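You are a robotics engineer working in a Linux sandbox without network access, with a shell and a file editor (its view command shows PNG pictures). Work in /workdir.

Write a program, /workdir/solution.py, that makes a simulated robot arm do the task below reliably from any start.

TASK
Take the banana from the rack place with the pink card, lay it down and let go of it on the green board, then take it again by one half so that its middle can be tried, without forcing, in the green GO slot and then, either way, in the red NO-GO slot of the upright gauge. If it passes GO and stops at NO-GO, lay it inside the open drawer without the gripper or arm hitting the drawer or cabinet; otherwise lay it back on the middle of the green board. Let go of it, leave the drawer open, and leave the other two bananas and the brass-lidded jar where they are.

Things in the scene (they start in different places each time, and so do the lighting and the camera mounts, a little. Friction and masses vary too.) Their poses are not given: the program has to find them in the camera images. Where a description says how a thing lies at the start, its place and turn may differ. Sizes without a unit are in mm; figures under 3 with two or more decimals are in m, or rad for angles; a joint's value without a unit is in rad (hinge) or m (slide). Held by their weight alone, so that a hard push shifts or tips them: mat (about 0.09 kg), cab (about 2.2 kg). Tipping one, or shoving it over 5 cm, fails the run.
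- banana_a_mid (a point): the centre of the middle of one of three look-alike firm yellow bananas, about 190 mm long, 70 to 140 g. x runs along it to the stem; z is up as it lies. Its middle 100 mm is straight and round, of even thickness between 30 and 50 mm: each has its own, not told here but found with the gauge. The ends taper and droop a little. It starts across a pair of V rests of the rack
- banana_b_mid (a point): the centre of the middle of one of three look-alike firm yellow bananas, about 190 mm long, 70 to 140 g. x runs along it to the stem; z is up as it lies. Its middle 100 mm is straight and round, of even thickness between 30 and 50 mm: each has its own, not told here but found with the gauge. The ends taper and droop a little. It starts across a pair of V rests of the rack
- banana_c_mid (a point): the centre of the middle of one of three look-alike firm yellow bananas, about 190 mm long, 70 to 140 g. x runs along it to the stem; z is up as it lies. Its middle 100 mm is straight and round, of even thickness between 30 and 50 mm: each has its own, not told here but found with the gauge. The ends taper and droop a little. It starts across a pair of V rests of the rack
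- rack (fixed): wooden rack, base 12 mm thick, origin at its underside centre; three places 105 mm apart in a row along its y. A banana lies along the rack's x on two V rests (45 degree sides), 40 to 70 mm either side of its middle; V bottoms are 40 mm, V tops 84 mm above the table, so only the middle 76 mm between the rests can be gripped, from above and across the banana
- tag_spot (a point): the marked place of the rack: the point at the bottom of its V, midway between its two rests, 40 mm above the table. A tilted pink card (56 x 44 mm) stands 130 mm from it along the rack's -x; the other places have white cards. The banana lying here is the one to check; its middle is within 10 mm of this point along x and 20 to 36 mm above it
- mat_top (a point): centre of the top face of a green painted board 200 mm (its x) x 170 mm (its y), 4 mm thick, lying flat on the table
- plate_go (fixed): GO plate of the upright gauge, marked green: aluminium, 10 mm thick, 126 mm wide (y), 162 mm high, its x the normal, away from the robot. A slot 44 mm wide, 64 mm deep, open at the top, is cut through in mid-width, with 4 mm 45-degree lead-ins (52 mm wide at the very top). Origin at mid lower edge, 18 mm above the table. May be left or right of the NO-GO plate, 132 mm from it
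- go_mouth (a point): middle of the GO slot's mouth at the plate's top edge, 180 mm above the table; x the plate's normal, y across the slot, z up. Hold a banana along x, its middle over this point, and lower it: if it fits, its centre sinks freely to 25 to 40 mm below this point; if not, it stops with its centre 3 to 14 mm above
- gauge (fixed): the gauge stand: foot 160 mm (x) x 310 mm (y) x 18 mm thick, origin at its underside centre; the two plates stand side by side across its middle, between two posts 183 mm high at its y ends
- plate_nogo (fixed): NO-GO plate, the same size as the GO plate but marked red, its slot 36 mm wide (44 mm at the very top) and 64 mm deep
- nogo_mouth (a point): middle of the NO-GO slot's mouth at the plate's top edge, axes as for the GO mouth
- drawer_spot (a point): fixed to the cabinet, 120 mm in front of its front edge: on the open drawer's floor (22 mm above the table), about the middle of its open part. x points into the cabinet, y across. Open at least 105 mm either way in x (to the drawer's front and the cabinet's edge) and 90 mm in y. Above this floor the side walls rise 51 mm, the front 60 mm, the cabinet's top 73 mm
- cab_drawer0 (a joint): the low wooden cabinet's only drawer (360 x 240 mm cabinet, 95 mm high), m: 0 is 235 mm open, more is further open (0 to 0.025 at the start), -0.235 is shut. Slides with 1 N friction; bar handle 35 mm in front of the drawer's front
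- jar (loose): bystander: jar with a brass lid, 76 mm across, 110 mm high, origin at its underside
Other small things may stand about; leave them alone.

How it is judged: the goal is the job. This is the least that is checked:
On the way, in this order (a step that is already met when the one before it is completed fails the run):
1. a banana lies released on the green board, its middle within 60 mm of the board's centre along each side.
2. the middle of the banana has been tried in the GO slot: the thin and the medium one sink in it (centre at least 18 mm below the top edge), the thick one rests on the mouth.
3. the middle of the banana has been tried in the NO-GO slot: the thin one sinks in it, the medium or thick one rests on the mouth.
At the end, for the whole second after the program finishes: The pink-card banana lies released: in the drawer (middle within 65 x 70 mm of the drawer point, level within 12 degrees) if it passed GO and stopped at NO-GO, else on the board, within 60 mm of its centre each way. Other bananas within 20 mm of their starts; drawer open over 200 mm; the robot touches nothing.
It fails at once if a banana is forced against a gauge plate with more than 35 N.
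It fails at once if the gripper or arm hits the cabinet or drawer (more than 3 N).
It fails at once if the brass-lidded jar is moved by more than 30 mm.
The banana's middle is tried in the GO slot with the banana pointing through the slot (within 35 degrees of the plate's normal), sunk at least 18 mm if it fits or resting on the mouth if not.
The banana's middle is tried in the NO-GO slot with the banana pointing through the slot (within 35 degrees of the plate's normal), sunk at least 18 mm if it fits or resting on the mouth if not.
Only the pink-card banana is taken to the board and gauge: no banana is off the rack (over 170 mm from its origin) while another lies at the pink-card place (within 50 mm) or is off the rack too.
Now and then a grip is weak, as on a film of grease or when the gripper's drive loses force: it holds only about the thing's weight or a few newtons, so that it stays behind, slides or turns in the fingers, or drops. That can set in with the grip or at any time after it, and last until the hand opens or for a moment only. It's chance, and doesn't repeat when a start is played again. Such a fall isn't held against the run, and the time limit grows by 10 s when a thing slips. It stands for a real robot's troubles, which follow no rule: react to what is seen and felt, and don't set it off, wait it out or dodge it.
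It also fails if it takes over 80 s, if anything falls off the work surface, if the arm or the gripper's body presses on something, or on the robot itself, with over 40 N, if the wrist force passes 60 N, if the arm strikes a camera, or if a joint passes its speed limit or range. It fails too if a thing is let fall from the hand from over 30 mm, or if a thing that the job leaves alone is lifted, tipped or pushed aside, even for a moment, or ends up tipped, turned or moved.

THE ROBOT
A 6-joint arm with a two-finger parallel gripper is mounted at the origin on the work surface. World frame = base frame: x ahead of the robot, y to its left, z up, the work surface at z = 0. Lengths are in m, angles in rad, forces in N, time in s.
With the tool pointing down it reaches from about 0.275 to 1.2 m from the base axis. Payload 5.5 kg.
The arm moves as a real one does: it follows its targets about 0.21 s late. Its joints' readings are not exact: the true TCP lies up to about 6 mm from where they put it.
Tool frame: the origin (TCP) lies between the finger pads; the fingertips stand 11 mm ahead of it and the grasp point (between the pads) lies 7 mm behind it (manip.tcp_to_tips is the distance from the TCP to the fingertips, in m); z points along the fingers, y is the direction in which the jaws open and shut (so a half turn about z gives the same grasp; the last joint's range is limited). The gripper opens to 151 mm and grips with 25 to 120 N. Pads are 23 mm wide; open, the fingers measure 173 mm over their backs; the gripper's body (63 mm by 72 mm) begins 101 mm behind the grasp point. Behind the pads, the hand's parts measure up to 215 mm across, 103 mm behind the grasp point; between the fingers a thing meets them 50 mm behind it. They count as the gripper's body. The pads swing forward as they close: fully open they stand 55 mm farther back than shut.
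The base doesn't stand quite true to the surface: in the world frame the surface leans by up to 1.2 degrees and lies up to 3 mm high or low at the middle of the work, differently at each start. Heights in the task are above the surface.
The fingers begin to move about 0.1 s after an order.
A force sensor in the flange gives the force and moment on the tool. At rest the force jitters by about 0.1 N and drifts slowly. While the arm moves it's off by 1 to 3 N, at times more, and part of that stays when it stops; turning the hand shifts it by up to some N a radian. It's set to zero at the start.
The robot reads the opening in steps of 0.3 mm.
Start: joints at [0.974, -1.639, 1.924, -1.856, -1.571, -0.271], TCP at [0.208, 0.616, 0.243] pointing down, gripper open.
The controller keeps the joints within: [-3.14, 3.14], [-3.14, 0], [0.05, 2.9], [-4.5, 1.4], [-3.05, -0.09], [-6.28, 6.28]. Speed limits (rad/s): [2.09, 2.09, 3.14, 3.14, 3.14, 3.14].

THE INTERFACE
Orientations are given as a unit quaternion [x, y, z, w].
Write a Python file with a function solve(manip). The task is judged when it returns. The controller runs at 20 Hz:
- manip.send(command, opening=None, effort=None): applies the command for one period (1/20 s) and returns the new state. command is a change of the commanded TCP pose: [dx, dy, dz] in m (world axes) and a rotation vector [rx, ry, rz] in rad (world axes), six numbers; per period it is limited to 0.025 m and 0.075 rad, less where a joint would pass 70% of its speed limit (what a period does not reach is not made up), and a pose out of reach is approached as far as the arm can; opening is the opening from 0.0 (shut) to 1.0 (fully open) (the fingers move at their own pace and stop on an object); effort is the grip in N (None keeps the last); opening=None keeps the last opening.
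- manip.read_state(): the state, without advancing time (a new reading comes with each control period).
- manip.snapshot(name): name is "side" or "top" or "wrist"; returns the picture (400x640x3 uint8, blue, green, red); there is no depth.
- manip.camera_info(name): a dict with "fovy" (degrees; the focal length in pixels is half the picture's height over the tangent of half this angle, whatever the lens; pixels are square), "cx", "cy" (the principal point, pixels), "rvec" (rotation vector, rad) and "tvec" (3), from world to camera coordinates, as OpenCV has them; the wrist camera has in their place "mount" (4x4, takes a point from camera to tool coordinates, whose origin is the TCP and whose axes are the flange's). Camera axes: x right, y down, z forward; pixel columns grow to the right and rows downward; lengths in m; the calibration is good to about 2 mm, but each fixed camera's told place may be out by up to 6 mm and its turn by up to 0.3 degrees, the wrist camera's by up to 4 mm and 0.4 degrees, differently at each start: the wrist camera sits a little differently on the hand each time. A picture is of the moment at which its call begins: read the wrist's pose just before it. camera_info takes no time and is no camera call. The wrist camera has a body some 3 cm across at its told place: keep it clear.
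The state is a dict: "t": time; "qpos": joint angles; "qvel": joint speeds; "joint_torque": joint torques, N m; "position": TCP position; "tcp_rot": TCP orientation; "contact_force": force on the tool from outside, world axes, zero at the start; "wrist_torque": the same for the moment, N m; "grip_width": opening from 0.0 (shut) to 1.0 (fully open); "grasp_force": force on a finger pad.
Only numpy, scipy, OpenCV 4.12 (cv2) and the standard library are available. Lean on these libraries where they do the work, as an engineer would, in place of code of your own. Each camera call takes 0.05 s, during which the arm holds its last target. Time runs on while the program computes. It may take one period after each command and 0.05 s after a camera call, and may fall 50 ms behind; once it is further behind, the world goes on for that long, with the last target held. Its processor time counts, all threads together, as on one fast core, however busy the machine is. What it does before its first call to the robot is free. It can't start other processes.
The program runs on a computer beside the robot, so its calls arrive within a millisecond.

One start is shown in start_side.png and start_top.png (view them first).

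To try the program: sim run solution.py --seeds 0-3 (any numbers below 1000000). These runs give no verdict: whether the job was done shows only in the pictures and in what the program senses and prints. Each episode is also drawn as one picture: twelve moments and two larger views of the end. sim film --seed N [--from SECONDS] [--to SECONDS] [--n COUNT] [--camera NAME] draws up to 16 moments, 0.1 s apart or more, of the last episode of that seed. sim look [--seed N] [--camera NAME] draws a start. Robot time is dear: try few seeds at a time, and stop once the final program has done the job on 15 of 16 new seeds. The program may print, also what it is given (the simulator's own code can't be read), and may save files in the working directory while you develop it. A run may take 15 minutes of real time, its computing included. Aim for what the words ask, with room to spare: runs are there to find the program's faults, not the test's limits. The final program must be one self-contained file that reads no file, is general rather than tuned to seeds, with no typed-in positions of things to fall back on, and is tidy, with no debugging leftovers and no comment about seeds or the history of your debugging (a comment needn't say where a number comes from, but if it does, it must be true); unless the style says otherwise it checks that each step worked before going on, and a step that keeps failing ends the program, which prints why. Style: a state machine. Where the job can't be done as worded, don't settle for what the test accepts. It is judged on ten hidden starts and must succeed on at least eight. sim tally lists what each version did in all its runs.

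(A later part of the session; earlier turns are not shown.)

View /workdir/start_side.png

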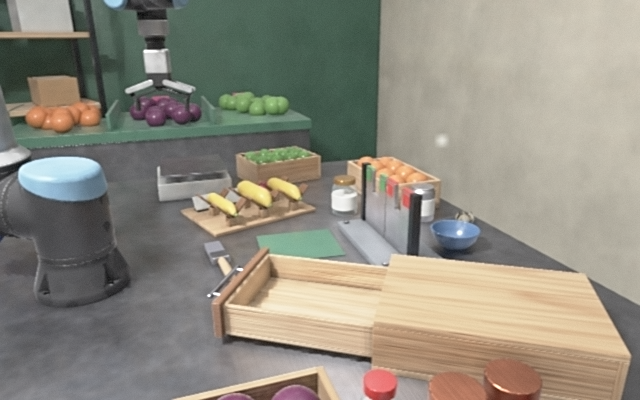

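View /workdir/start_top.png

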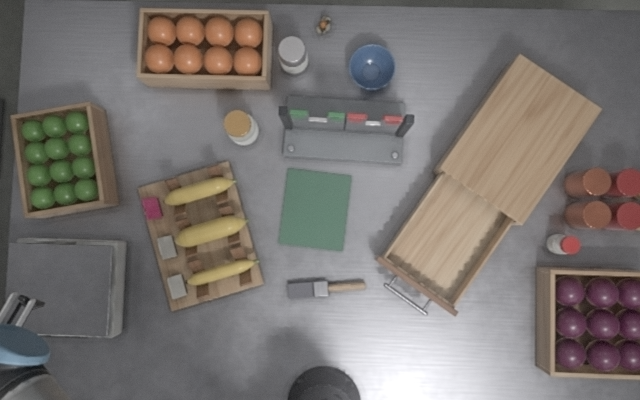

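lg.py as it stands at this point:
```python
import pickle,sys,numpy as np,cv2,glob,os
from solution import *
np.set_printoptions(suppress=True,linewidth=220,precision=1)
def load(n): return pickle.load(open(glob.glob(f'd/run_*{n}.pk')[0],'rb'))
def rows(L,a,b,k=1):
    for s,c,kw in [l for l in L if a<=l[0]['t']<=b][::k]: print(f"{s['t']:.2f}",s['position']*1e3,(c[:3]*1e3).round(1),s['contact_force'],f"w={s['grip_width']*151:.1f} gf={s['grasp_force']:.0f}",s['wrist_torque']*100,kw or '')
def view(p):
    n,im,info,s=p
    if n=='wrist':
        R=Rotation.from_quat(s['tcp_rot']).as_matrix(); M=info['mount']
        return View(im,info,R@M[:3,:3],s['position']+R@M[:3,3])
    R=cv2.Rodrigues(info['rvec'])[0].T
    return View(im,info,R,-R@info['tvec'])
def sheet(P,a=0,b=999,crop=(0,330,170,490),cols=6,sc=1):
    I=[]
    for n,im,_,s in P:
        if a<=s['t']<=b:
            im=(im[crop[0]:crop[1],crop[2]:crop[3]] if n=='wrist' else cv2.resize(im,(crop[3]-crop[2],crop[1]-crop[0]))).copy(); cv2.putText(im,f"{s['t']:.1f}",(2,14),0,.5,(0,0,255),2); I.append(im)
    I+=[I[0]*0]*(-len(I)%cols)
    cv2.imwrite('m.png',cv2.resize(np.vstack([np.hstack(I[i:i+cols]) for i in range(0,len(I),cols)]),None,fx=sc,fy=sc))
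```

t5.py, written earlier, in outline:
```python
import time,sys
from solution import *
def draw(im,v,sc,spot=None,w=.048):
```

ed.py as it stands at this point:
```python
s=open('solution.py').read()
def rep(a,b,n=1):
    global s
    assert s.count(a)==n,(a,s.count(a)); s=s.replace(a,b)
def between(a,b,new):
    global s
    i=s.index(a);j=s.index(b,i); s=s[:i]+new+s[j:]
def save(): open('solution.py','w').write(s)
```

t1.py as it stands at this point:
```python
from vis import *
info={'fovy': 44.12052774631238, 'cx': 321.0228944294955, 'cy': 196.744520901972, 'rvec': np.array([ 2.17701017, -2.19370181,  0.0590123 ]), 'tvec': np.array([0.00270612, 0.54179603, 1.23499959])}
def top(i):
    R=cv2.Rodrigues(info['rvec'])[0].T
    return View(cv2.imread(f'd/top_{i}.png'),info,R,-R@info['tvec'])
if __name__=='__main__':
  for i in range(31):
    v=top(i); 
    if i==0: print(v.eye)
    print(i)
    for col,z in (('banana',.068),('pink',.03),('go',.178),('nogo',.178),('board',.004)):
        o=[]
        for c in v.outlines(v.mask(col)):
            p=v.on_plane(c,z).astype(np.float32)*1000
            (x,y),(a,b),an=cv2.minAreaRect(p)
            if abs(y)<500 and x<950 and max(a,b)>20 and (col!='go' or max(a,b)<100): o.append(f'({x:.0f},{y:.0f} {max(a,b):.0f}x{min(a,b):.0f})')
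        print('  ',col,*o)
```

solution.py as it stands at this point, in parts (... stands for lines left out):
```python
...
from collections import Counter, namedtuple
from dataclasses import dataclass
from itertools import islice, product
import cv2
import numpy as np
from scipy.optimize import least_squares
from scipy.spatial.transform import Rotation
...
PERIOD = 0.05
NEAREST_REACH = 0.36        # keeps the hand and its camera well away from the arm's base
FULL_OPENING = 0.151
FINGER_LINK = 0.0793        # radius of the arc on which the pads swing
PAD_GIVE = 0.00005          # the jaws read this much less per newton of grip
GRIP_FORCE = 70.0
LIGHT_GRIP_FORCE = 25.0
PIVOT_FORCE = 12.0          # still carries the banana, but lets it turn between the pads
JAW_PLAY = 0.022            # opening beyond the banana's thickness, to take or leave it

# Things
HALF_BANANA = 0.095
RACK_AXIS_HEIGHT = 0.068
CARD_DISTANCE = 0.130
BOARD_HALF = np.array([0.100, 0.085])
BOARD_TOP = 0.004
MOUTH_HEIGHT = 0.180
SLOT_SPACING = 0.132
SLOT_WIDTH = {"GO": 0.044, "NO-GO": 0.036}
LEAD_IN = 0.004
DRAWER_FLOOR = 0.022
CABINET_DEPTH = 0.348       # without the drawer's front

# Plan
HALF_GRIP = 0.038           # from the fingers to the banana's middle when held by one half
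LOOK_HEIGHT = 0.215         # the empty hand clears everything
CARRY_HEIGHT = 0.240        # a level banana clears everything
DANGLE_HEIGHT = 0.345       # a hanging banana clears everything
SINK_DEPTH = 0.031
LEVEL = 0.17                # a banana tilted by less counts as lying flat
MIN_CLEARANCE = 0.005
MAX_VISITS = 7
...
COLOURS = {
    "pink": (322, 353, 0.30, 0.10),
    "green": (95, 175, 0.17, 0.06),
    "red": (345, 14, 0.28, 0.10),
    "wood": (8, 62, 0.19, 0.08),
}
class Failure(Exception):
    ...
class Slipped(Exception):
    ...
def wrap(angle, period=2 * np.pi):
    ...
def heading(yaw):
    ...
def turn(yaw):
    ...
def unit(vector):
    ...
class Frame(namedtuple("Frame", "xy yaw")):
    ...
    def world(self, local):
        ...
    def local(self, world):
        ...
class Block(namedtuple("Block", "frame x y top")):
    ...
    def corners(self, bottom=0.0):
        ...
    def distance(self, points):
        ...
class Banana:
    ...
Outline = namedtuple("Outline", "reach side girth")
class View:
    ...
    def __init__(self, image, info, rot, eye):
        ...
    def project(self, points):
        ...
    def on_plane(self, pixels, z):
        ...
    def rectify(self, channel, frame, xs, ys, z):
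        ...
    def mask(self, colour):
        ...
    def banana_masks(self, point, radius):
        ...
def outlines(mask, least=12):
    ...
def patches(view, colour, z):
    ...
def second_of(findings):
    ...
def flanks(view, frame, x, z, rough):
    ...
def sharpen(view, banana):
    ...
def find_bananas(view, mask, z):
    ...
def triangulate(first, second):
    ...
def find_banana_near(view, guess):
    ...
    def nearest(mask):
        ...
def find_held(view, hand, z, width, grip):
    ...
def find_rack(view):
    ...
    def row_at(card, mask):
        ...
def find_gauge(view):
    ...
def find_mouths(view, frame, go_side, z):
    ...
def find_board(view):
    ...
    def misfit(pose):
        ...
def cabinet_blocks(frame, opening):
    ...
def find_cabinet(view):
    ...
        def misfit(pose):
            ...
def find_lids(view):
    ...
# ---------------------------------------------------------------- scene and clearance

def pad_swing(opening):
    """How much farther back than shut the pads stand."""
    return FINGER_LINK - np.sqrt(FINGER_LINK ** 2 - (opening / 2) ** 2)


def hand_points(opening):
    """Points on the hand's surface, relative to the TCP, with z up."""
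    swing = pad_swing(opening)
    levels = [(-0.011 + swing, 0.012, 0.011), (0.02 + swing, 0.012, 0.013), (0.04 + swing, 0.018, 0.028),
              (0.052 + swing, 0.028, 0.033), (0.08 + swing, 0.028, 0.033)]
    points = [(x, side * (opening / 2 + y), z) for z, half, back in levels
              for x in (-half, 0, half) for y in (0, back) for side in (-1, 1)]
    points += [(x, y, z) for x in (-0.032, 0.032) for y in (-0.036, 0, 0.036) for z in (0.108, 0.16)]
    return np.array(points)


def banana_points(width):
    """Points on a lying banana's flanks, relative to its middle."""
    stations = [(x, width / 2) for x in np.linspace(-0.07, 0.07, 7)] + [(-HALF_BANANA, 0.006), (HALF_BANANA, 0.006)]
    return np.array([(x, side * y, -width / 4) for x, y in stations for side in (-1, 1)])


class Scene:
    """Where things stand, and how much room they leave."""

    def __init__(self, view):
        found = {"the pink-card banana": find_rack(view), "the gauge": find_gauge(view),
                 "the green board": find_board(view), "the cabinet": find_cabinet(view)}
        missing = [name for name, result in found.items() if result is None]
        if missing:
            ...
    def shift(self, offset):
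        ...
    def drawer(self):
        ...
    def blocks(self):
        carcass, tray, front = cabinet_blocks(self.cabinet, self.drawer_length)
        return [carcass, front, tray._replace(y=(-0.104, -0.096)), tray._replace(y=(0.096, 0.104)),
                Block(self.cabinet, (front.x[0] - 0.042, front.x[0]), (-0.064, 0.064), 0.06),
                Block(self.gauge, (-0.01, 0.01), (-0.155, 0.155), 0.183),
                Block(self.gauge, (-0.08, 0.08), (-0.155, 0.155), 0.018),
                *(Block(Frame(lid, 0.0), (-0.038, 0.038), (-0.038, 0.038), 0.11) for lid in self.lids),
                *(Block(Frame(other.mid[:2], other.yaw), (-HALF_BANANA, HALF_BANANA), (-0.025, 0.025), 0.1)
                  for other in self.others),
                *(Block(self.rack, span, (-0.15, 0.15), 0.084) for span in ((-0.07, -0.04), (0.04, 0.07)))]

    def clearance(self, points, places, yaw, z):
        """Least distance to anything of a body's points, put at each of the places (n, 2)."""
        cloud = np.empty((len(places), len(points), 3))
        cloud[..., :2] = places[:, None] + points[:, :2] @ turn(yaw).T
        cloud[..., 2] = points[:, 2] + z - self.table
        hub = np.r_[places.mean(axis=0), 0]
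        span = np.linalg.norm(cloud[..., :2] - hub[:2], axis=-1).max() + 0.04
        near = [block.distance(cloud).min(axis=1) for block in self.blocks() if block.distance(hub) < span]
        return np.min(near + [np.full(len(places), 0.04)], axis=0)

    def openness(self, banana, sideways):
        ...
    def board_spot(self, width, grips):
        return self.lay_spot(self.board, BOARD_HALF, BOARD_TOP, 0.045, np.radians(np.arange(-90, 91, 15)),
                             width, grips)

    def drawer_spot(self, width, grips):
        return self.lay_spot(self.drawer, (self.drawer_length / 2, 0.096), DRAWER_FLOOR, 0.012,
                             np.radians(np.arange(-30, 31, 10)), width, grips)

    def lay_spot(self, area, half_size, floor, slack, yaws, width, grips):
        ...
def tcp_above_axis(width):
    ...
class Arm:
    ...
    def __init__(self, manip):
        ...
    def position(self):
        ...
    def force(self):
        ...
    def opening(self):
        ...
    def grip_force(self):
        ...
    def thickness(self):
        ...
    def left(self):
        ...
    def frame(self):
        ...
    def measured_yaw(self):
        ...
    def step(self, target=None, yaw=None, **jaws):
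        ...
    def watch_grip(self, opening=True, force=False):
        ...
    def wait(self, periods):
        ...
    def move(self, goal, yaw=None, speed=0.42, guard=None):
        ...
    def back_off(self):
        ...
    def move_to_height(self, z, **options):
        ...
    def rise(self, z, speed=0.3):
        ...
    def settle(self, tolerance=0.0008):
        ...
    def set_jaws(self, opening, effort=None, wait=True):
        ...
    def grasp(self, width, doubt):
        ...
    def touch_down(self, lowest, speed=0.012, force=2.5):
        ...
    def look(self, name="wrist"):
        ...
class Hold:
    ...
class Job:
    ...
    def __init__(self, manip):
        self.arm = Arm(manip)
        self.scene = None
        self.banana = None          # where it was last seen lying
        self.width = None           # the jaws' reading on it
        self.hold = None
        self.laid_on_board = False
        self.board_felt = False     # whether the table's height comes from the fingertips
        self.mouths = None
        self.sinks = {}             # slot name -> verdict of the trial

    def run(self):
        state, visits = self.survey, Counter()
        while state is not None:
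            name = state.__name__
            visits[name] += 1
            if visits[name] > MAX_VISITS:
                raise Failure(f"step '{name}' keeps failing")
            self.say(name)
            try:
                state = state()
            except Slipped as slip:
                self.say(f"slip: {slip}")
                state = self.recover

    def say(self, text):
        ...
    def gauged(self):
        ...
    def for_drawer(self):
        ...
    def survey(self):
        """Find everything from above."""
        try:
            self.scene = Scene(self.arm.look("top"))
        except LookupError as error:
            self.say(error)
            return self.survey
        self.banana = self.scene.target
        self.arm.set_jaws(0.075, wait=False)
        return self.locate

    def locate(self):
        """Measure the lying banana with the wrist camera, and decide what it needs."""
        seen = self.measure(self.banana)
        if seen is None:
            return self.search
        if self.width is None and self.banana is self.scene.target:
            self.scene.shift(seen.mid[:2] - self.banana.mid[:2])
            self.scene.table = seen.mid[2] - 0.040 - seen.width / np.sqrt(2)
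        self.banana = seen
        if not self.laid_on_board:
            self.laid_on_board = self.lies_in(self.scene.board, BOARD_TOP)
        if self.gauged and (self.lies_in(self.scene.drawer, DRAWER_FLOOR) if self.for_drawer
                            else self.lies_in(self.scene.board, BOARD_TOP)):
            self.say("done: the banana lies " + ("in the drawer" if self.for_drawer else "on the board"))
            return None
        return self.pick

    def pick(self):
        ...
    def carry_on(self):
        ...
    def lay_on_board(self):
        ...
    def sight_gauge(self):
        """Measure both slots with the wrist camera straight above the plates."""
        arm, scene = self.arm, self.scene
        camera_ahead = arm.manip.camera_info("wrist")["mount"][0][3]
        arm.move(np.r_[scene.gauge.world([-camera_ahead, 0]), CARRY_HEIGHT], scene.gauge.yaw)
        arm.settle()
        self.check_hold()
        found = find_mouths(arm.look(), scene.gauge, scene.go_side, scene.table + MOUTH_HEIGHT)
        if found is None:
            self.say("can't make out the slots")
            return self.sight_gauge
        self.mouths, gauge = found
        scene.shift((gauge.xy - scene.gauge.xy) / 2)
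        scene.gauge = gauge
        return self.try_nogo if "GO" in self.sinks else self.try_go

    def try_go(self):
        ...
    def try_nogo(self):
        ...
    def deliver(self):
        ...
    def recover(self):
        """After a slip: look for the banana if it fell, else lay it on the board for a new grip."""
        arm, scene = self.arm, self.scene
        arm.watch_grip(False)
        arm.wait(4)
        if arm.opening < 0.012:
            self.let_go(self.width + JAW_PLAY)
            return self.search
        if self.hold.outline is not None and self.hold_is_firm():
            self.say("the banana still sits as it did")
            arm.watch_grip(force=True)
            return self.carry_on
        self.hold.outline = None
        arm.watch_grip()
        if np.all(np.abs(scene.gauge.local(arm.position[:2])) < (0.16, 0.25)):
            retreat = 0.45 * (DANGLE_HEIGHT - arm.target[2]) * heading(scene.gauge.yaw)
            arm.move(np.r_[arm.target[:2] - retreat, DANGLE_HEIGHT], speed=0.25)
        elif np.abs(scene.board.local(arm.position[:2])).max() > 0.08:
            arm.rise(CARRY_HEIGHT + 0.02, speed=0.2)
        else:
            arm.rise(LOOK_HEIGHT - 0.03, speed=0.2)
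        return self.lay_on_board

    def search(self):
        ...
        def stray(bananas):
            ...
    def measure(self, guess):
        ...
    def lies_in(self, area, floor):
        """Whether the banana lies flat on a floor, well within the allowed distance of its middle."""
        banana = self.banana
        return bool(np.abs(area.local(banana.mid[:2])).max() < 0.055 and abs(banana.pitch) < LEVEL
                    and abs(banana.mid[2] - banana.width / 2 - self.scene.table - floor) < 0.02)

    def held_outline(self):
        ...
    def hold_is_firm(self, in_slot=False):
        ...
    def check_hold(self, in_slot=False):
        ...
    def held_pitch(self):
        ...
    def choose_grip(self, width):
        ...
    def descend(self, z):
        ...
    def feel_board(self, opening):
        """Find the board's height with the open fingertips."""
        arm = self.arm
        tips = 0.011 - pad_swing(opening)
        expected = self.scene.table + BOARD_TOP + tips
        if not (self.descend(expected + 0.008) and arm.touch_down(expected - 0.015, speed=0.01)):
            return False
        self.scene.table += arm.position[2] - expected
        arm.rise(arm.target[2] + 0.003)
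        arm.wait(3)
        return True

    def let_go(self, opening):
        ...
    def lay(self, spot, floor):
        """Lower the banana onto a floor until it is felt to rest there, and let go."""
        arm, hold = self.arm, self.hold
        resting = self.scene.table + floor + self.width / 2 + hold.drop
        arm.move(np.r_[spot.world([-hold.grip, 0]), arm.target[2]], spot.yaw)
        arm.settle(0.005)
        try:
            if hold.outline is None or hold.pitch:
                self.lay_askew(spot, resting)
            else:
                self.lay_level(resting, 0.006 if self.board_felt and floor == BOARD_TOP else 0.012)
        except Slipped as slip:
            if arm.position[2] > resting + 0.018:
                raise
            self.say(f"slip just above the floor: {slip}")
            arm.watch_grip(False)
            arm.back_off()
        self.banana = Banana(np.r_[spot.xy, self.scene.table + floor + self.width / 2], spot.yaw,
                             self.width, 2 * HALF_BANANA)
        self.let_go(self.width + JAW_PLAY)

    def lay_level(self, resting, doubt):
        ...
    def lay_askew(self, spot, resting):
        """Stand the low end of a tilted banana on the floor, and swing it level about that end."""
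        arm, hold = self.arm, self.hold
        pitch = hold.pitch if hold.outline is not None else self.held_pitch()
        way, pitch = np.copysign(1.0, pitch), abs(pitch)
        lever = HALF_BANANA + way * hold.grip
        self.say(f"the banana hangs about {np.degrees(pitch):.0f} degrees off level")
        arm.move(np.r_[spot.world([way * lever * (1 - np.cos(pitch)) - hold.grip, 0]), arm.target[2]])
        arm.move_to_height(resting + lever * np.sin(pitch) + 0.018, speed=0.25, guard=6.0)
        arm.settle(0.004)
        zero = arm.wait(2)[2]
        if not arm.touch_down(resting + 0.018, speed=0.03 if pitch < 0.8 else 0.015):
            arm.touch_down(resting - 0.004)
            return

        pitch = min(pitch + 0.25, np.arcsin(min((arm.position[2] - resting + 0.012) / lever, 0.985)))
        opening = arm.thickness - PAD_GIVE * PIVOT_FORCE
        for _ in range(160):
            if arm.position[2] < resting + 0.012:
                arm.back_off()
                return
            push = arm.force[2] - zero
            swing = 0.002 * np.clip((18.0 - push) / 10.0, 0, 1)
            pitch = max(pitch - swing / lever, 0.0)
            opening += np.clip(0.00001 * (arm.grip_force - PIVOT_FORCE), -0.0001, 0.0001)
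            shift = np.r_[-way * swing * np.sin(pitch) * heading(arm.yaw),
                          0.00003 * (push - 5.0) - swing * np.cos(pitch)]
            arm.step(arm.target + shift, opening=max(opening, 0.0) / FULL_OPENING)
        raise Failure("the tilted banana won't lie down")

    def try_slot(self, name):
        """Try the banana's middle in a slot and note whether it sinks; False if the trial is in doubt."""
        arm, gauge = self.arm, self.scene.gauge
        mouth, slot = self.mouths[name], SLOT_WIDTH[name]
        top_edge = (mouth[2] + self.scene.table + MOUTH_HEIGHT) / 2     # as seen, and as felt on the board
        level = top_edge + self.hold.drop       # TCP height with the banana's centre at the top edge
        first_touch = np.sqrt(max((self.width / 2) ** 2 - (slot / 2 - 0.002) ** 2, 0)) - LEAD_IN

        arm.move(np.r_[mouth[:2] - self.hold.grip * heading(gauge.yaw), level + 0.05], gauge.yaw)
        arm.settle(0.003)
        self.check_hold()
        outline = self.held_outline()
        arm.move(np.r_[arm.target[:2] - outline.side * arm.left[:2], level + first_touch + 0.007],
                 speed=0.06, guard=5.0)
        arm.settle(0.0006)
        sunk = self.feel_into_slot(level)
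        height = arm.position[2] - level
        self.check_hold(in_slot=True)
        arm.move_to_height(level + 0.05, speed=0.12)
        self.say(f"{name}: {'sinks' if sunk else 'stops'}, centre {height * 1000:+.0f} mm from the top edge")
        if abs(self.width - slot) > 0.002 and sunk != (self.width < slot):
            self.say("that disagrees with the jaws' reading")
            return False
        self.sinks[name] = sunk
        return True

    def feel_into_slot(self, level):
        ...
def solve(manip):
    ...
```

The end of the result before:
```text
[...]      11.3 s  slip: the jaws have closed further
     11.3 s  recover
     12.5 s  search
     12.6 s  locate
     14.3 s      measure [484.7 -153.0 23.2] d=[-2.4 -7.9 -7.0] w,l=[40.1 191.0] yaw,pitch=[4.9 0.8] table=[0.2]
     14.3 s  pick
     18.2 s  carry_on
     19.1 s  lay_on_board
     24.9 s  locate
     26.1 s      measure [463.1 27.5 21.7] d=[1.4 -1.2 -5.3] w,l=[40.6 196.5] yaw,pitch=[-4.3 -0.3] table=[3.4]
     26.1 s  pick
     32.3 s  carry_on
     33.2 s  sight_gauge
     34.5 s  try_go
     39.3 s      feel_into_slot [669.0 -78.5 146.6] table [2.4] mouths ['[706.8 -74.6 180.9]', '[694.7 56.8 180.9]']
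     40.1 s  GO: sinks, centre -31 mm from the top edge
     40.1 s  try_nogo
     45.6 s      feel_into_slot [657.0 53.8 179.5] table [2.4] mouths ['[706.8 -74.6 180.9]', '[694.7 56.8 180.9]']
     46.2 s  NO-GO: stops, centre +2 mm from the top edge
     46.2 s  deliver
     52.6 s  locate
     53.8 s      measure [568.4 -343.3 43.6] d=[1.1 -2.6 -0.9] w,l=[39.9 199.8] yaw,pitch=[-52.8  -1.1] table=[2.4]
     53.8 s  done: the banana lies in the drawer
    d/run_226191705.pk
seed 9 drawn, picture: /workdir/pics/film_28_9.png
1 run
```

```bash
cd /workdir; cat > t7.py <<'E'
from lg import *
from t5 import draw
import solution
O=[]
for n in ('508247','478062','621832','633910','620630','304474','474727','472705','274369'):
    L,P=load(n); sc=Scene(view(P[0])); g=sc.target
    S=[(view(p),) for p in P[1:3]]; S=[(v,find_banana_near(v,g)) for v, in S]
    S.sort(key=lambda a:-abs(Frame(g.mid[:2],g.yaw).local(a[0].eye[:2])[1])); b=triangulate(*S)
    sc.shift(b.mid[:2]-g.mid[:2]); sc.table=b.mid[2]-.04-b.width/2**.5
    p=[p for p in P if p[0]=='wrist' and p[3]['grasp_force']<1 and p[3]['t']>15 and p[3]['position'][1]<.2][0]
    im=p[1].copy(); draw(im,view(p),sc); O.append(im)
cv2.imwrite('m.png',np.vstack([np.hstack(O[i:i+3]) for i in (0,3,6)]))
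im,info=pickle.load(open(sorted(glob.glob('d/cal_*'))[7],'rb')); R=cv2.Rodrigues(info['rvec'])[0].T
sc=Scene(View(im,info,R,-R@info['tvec']))
for play in (.022,.011):
  for grips in ([0,.038],[.025,.038],[.038]):
    hand=hand_points(.04+play)+[0,0,tcp_above_axis(.04)]; body=np.vstack([banana_points(.04)]+[hand-[g,0,0] for g in grips])
    st=np.linspace(-.054,.054,13); off=np.array([(x,y) for x in st for y in st]); best=[]
    for yaw in np.radians(np.arange(-180,180,10)):
        r=sc.clearance(body,sc.board.world(off),sc.board.yaw+yaw,.024); best.append((round(r.max()*1e3,1),round(np.degrees(yaw)),*off[r.argmax()].round(3)))
    print(play,grips,max(best))
E
python3 t7.py
```

View /workdir/m.png

```text
0.022 [0, 0.038] (np.float64(4.4), 70, np.float64(0.054), np.float64(-0.036))
0.022 [0.025, 0.038] (np.float64(6.5), -110, np.float64(0.036), np.float64(0.045))
0.022 [0.038] (np.float64(6.5), -110, np.float64(0.036), np.float64(0.045))
0.011 [0, 0.038] (np.float64(4.7), 70, np.float64(0.036), np.float64(-0.054))
0.011 [0.025, 0.038] (np.float64(6.5), -110, np.float64(0.036), np.float64(0.045))
0.011 [0.038] (np.float64(6.5), -110, np.float64(0.036), np.float64(0.045))
```

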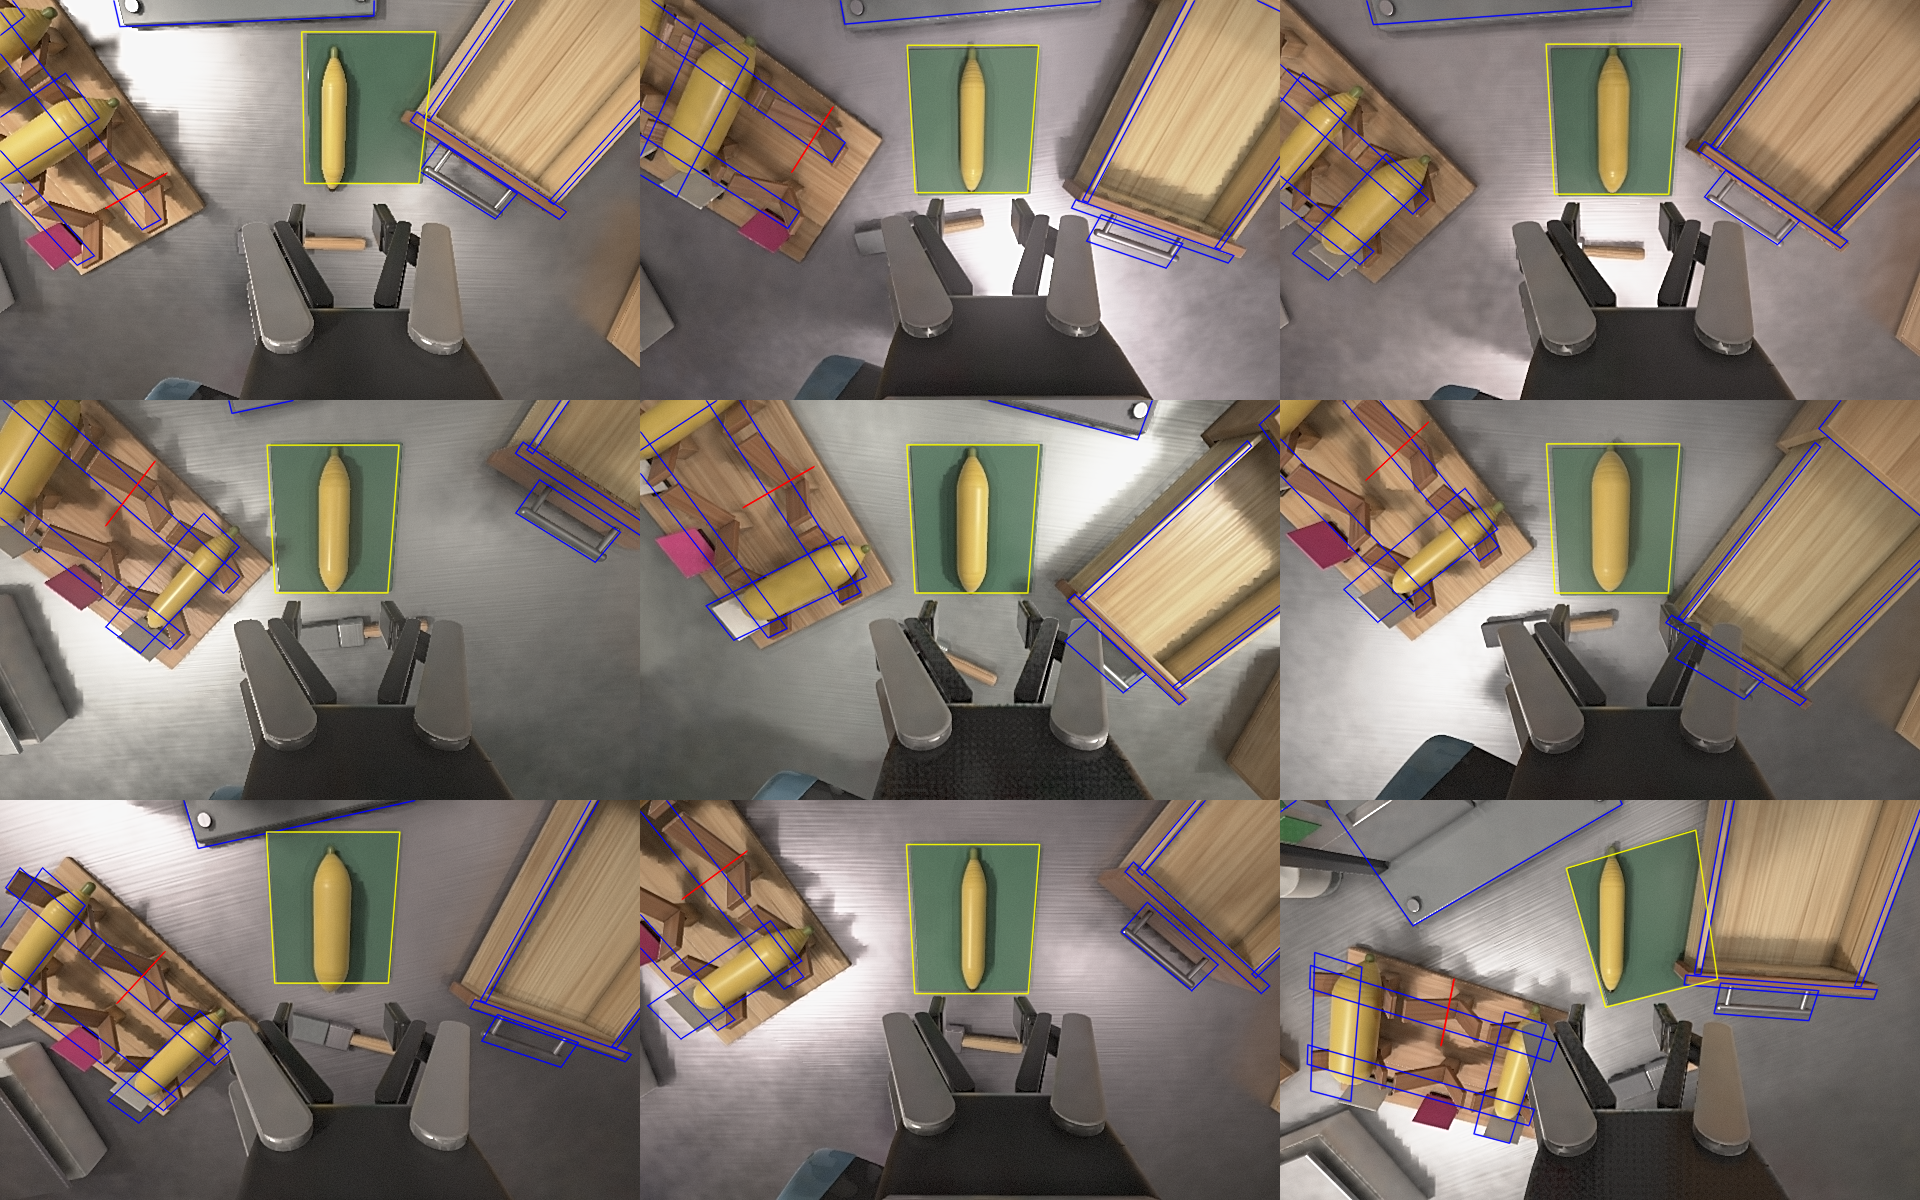

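```bash
cd /workdir; python3 - <<'E'
from ed import *
between("def hand_points","class Scene",'''def hand_points(opening):
    """Points on the hand, relative to the TCP with z up, close enough that no wall passes between them."""
    swing = pad_swing(opening)
    # Height, half width along the banana and thickness outward from the pad's face
    sections = [(-0.011, 0.012, 0.011), (0.02, 0.012, 0.013), (0.04, 0.018, 0.028), (0.052, 0.028, 0.033)]
    points = [(x, side * (opening / 2 + y), z + swing) for z, half, back in sections for side in (-1, 1)
              for x in np.linspace(-half, half, 3 if half < 0.015 else 5)
              for y in np.linspace(0, back, 2 if back < 0.015 else 4)]
    points += [(x, y, 0.108) for x in np.linspace(-0.032, 0.032, 5) for y in (-0.036, 0, 0.036)]
    return np.array(points)


def banana_points(width):
    """Points on a lying banana's flanks, relative to its middle."""
    xs = np.linspace(-HALF_BANANA, HALF_BANANA, 17)
    radii = np.interp(np.abs(xs), (0.065, HALF_BANANA), (width / 2, 0.006))
    return np.array([(x, side * radius, -width / 4) for x, radius in zip(xs, radii) for side in (-1, 1)])


''')
rep("BOARD_TOP, 0.045,","BOARD_TOP, 0.042,")
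rep("area.local(banana.mid[:2])).max() < 0.055","area.local(banana.mid[:2])).max() < 0.052")
rep('''    def clearance(''','''    def floor_at(self, xy):
        """Height of the flat surface that a thing lying here rests on, at the least."""
        floors = [(self.board, BOARD_HALF, BOARD_TOP), (self.gauge, FOOT_HALF, FOOT_TOP),
                  (self.drawer, (self.drawer_length / 2, DRAWER_HALF_WIDTH), DRAWER_FLOOR)]
        return self.table + max([0.0] + [top for frame, half, top in floors if np.all(np.abs(frame.local(xy)) < half)])

    def clearance(''')
rep("MOUTH_HEIGHT = 0.180\n","FOOT_HALF = (0.080, 0.155)\nFOOT_TOP = 0.018\nMOUTH_HEIGHT = 0.180\n")
rep("DRAWER_FLOOR = 0.022\n","DRAWER_FLOOR = 0.022\nDRAWER_HALF_WIDTH = 0.096   # inside\n")
rep("Block(self.gauge, (-0.08, 0.08), (-0.155, 0.155), 0.018)","Block(self.gauge, *((-half, half) for half in FOOT_HALF), FOOT_TOP)")
rep("(self.drawer_length / 2, 0.096), DRAWER_FLOOR","(self.drawer_length / 2, DRAWER_HALF_WIDTH), DRAWER_FLOOR")
rep('''        return [carcass, front, tray._replace(y=(-0.104, -0.096)), tray._replace(y=(0.096, 0.104)),
''','''        return [carcass, front,
                tray._replace(y=(tray.y[0], -DRAWER_HALF_WIDTH)), tray._replace(y=(DRAWER_HALF_WIDTH, tray.y[1])),
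''')
rep('''        self.banana = seen
''','''        seen.mid[2] = max(seen.mid[2], self.scene.floor_at(seen.mid[:2]) + seen.width / 2)
        self.banana = seen
''')
rep("self.descend(expected + 0.008)","self.descend(expected + 0.01)")
rep("        arm.settle(0.0006)\n","        arm.wait(4)\n")
rep('''        self.banana = self.scene.target
''','''        self.banana = self.scene.target
        self.scene.board_spot(self.banana.width, [0.0, HALF_GRIP])      # fails before anything is touched
''')
rep('''        elif np.abs(scene.board.local(arm.position[:2])).max() > 0.08:
            arm.rise(CARRY_HEIGHT + 0.02, speed=0.2)
        else:
            arm.rise(LOOK_HEIGHT - 0.03, speed=0.2)
''','')
rep('''        arm.move(np.r_[spot.world([-hold.grip, 0]), arm.target[2]], spot.yaw)
''','''        above = spot.world([-hold.grip, 0])
        if np.linalg.norm(above - arm.target[:2]) > 0.015 or abs(spot.yaw - arm.yaw) > 0.1:
            arm.rise(CARRY_HEIGHT + 0.02 * (hold.outline is None))
        arm.move(np.r_[above, arm.target[2]], spot.yaw)
''')
rep('''        arm.move(np.r_[spot.world([way * lever * (1 - np.cos(pitch)) - hold.grip, 0]), arm.target[2]])
        arm.move_to_height(resting + lever * np.sin(pitch) + 0.018, speed=0.25, guard=6.0)
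''','''        clear = resting + lever * np.sin(pitch) + 0.018
        arm.rise(clear, speed=0.1)
        arm.move(np.r_[spot.world([way * lever * (1 - np.cos(pitch)) - hold.grip, 0]), arm.target[2]])
        arm.move_to_height(clear, speed=0.25, guard=6.0)
''')
rep('''        state, visits = self.survey, Counter()
''','''        state = self.survey
''')
rep('''            visits[name] += 1
            if visits[name] > MAX_VISITS:''','''            self.visits[name] += 1
            if self.visits[name] > MAX_VISITS:''')
rep('''        self.scene = None
''','''        self.visits = Counter()
        self.scene = None
''')
rep('''        arm.move(np.r_[scene.gauge.world([-camera_ahead, 0]), CARRY_HEIGHT], scene.gauge.yaw)
''','''        x, y = ((0.0, 0.0), (0.012, 0.008), (-0.012, -0.008))[(self.visits["sight_gauge"] - 1) % 3]
        arm.move(np.r_[scene.gauge.world([x - camera_ahead, y]), CARRY_HEIGHT], scene.gauge.yaw)
''')
rep('"""Measure both slots with the wrist camera straight above the plates."""','"""Measure both slots with the wrist camera above the plates, from a new place at each attempt."""')
save()
E
python3 t5.py
(for s in $(seq 31 50); do sim look --seed $s --camera top >/dev/null; done)& (for s in $(seq 51 70); do sim look --seed $s --camera top >/dev/null; done) & (for s in $(seq 71 90); do sim look --seed $s --camera top >/dev/null; done); wait; for s in $(seq 31 90); do mv pics/look_$s.png d/top_$s.png; done
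cat > t8.py <<'E'
from t5 import *
import solution
bad=[]
for i in range(91):
    v=View(cv2.imread(f'd/top_{i}.png'),info,R,-R@info['tvec'])
    r=[f.__name__ for f in (find_rack,find_gauge,find_board,find_cabinet) if f(v) is None]
    if len(find_lids(v))!=1: r.append(f'lids {len(find_lids(v))}')
    if r: print(i,r); bad.append(i)
    else:
        try: Scene(v).board_spot(.04,[0,.038])
        except Failure: print(i,'no room')
E
python3 t8.py
```

```text
0 0.13 0.05 -1.0 0.238 1 (array([ 0., 14.]), np.float64(0.0)) [0. 0.] 0.0
1 0.12 0.05 -1.0 0.25 1 (array([-28.,  28.]), np.float64(-30.0)) [0. 0.] 0.0
2 0.12 0.04 -1.0 0.246 1 (array([0., 0.]), np.float64(0.0)) [0. 0.] 0.0
3 0.11 0.04 -1.0 0.233 1 (array([0., 0.]), np.float64(0.0)) [ 0. -4.] -20.0
4 0.12 0.05 1.0 0.265 1 (array([14., 42.]), np.float64(-15.0)) [0. 0.] 0.0
5 0.12 0.05 -1.0 0.238 1 (array([0., 0.]), np.float64(0.0)) [0. 0.] 0.0
6 0.13 0.06 -1.0 0.239 1 (array([0., 0.]), np.float64(0.0)) [0. 0.] 0.0
there is no room to lay the banana down without hitting something
7 0.11 0.05 -1.0 0.247 1 None [0. 0.] 0.0
8 0.12 0.04 1.0 0.249 1 (array([14., 42.]), np.float64(0.0)) [0. 0.] 0.0
9 0.11 0.04 -1.0 0.247 1 (array([-14.,  28.]), np.float64(0.0)) [0. 0.] 0.0
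4 ['find_cabinet']
9 ['find_cabinet']
15 ['find_board', 'find_cabinet']
19 ['find_cabinet']
21 ['find_gauge']
22 no room
25 ['find_gauge', 'find_cabinet']
26 ['find_board']
31 ['find_cabinet']
33 ['find_rack', 'find_board']
34 ['lids 2']
37 ['lids 2']
40 ['find_board']
41 ['find_board']
43 ['find_cabinet']
44 ['find_board']
49 ['find_board']
53 ['find_board']
56 ['lids 0']
59 ['find_board']
62 ['find_gauge', 'find_board']
63 ['find_board']
69 ['find_board']
75 ['find_board']
78 ['find_board']
88 ['find_cabinet']
90 ['find_board']
```

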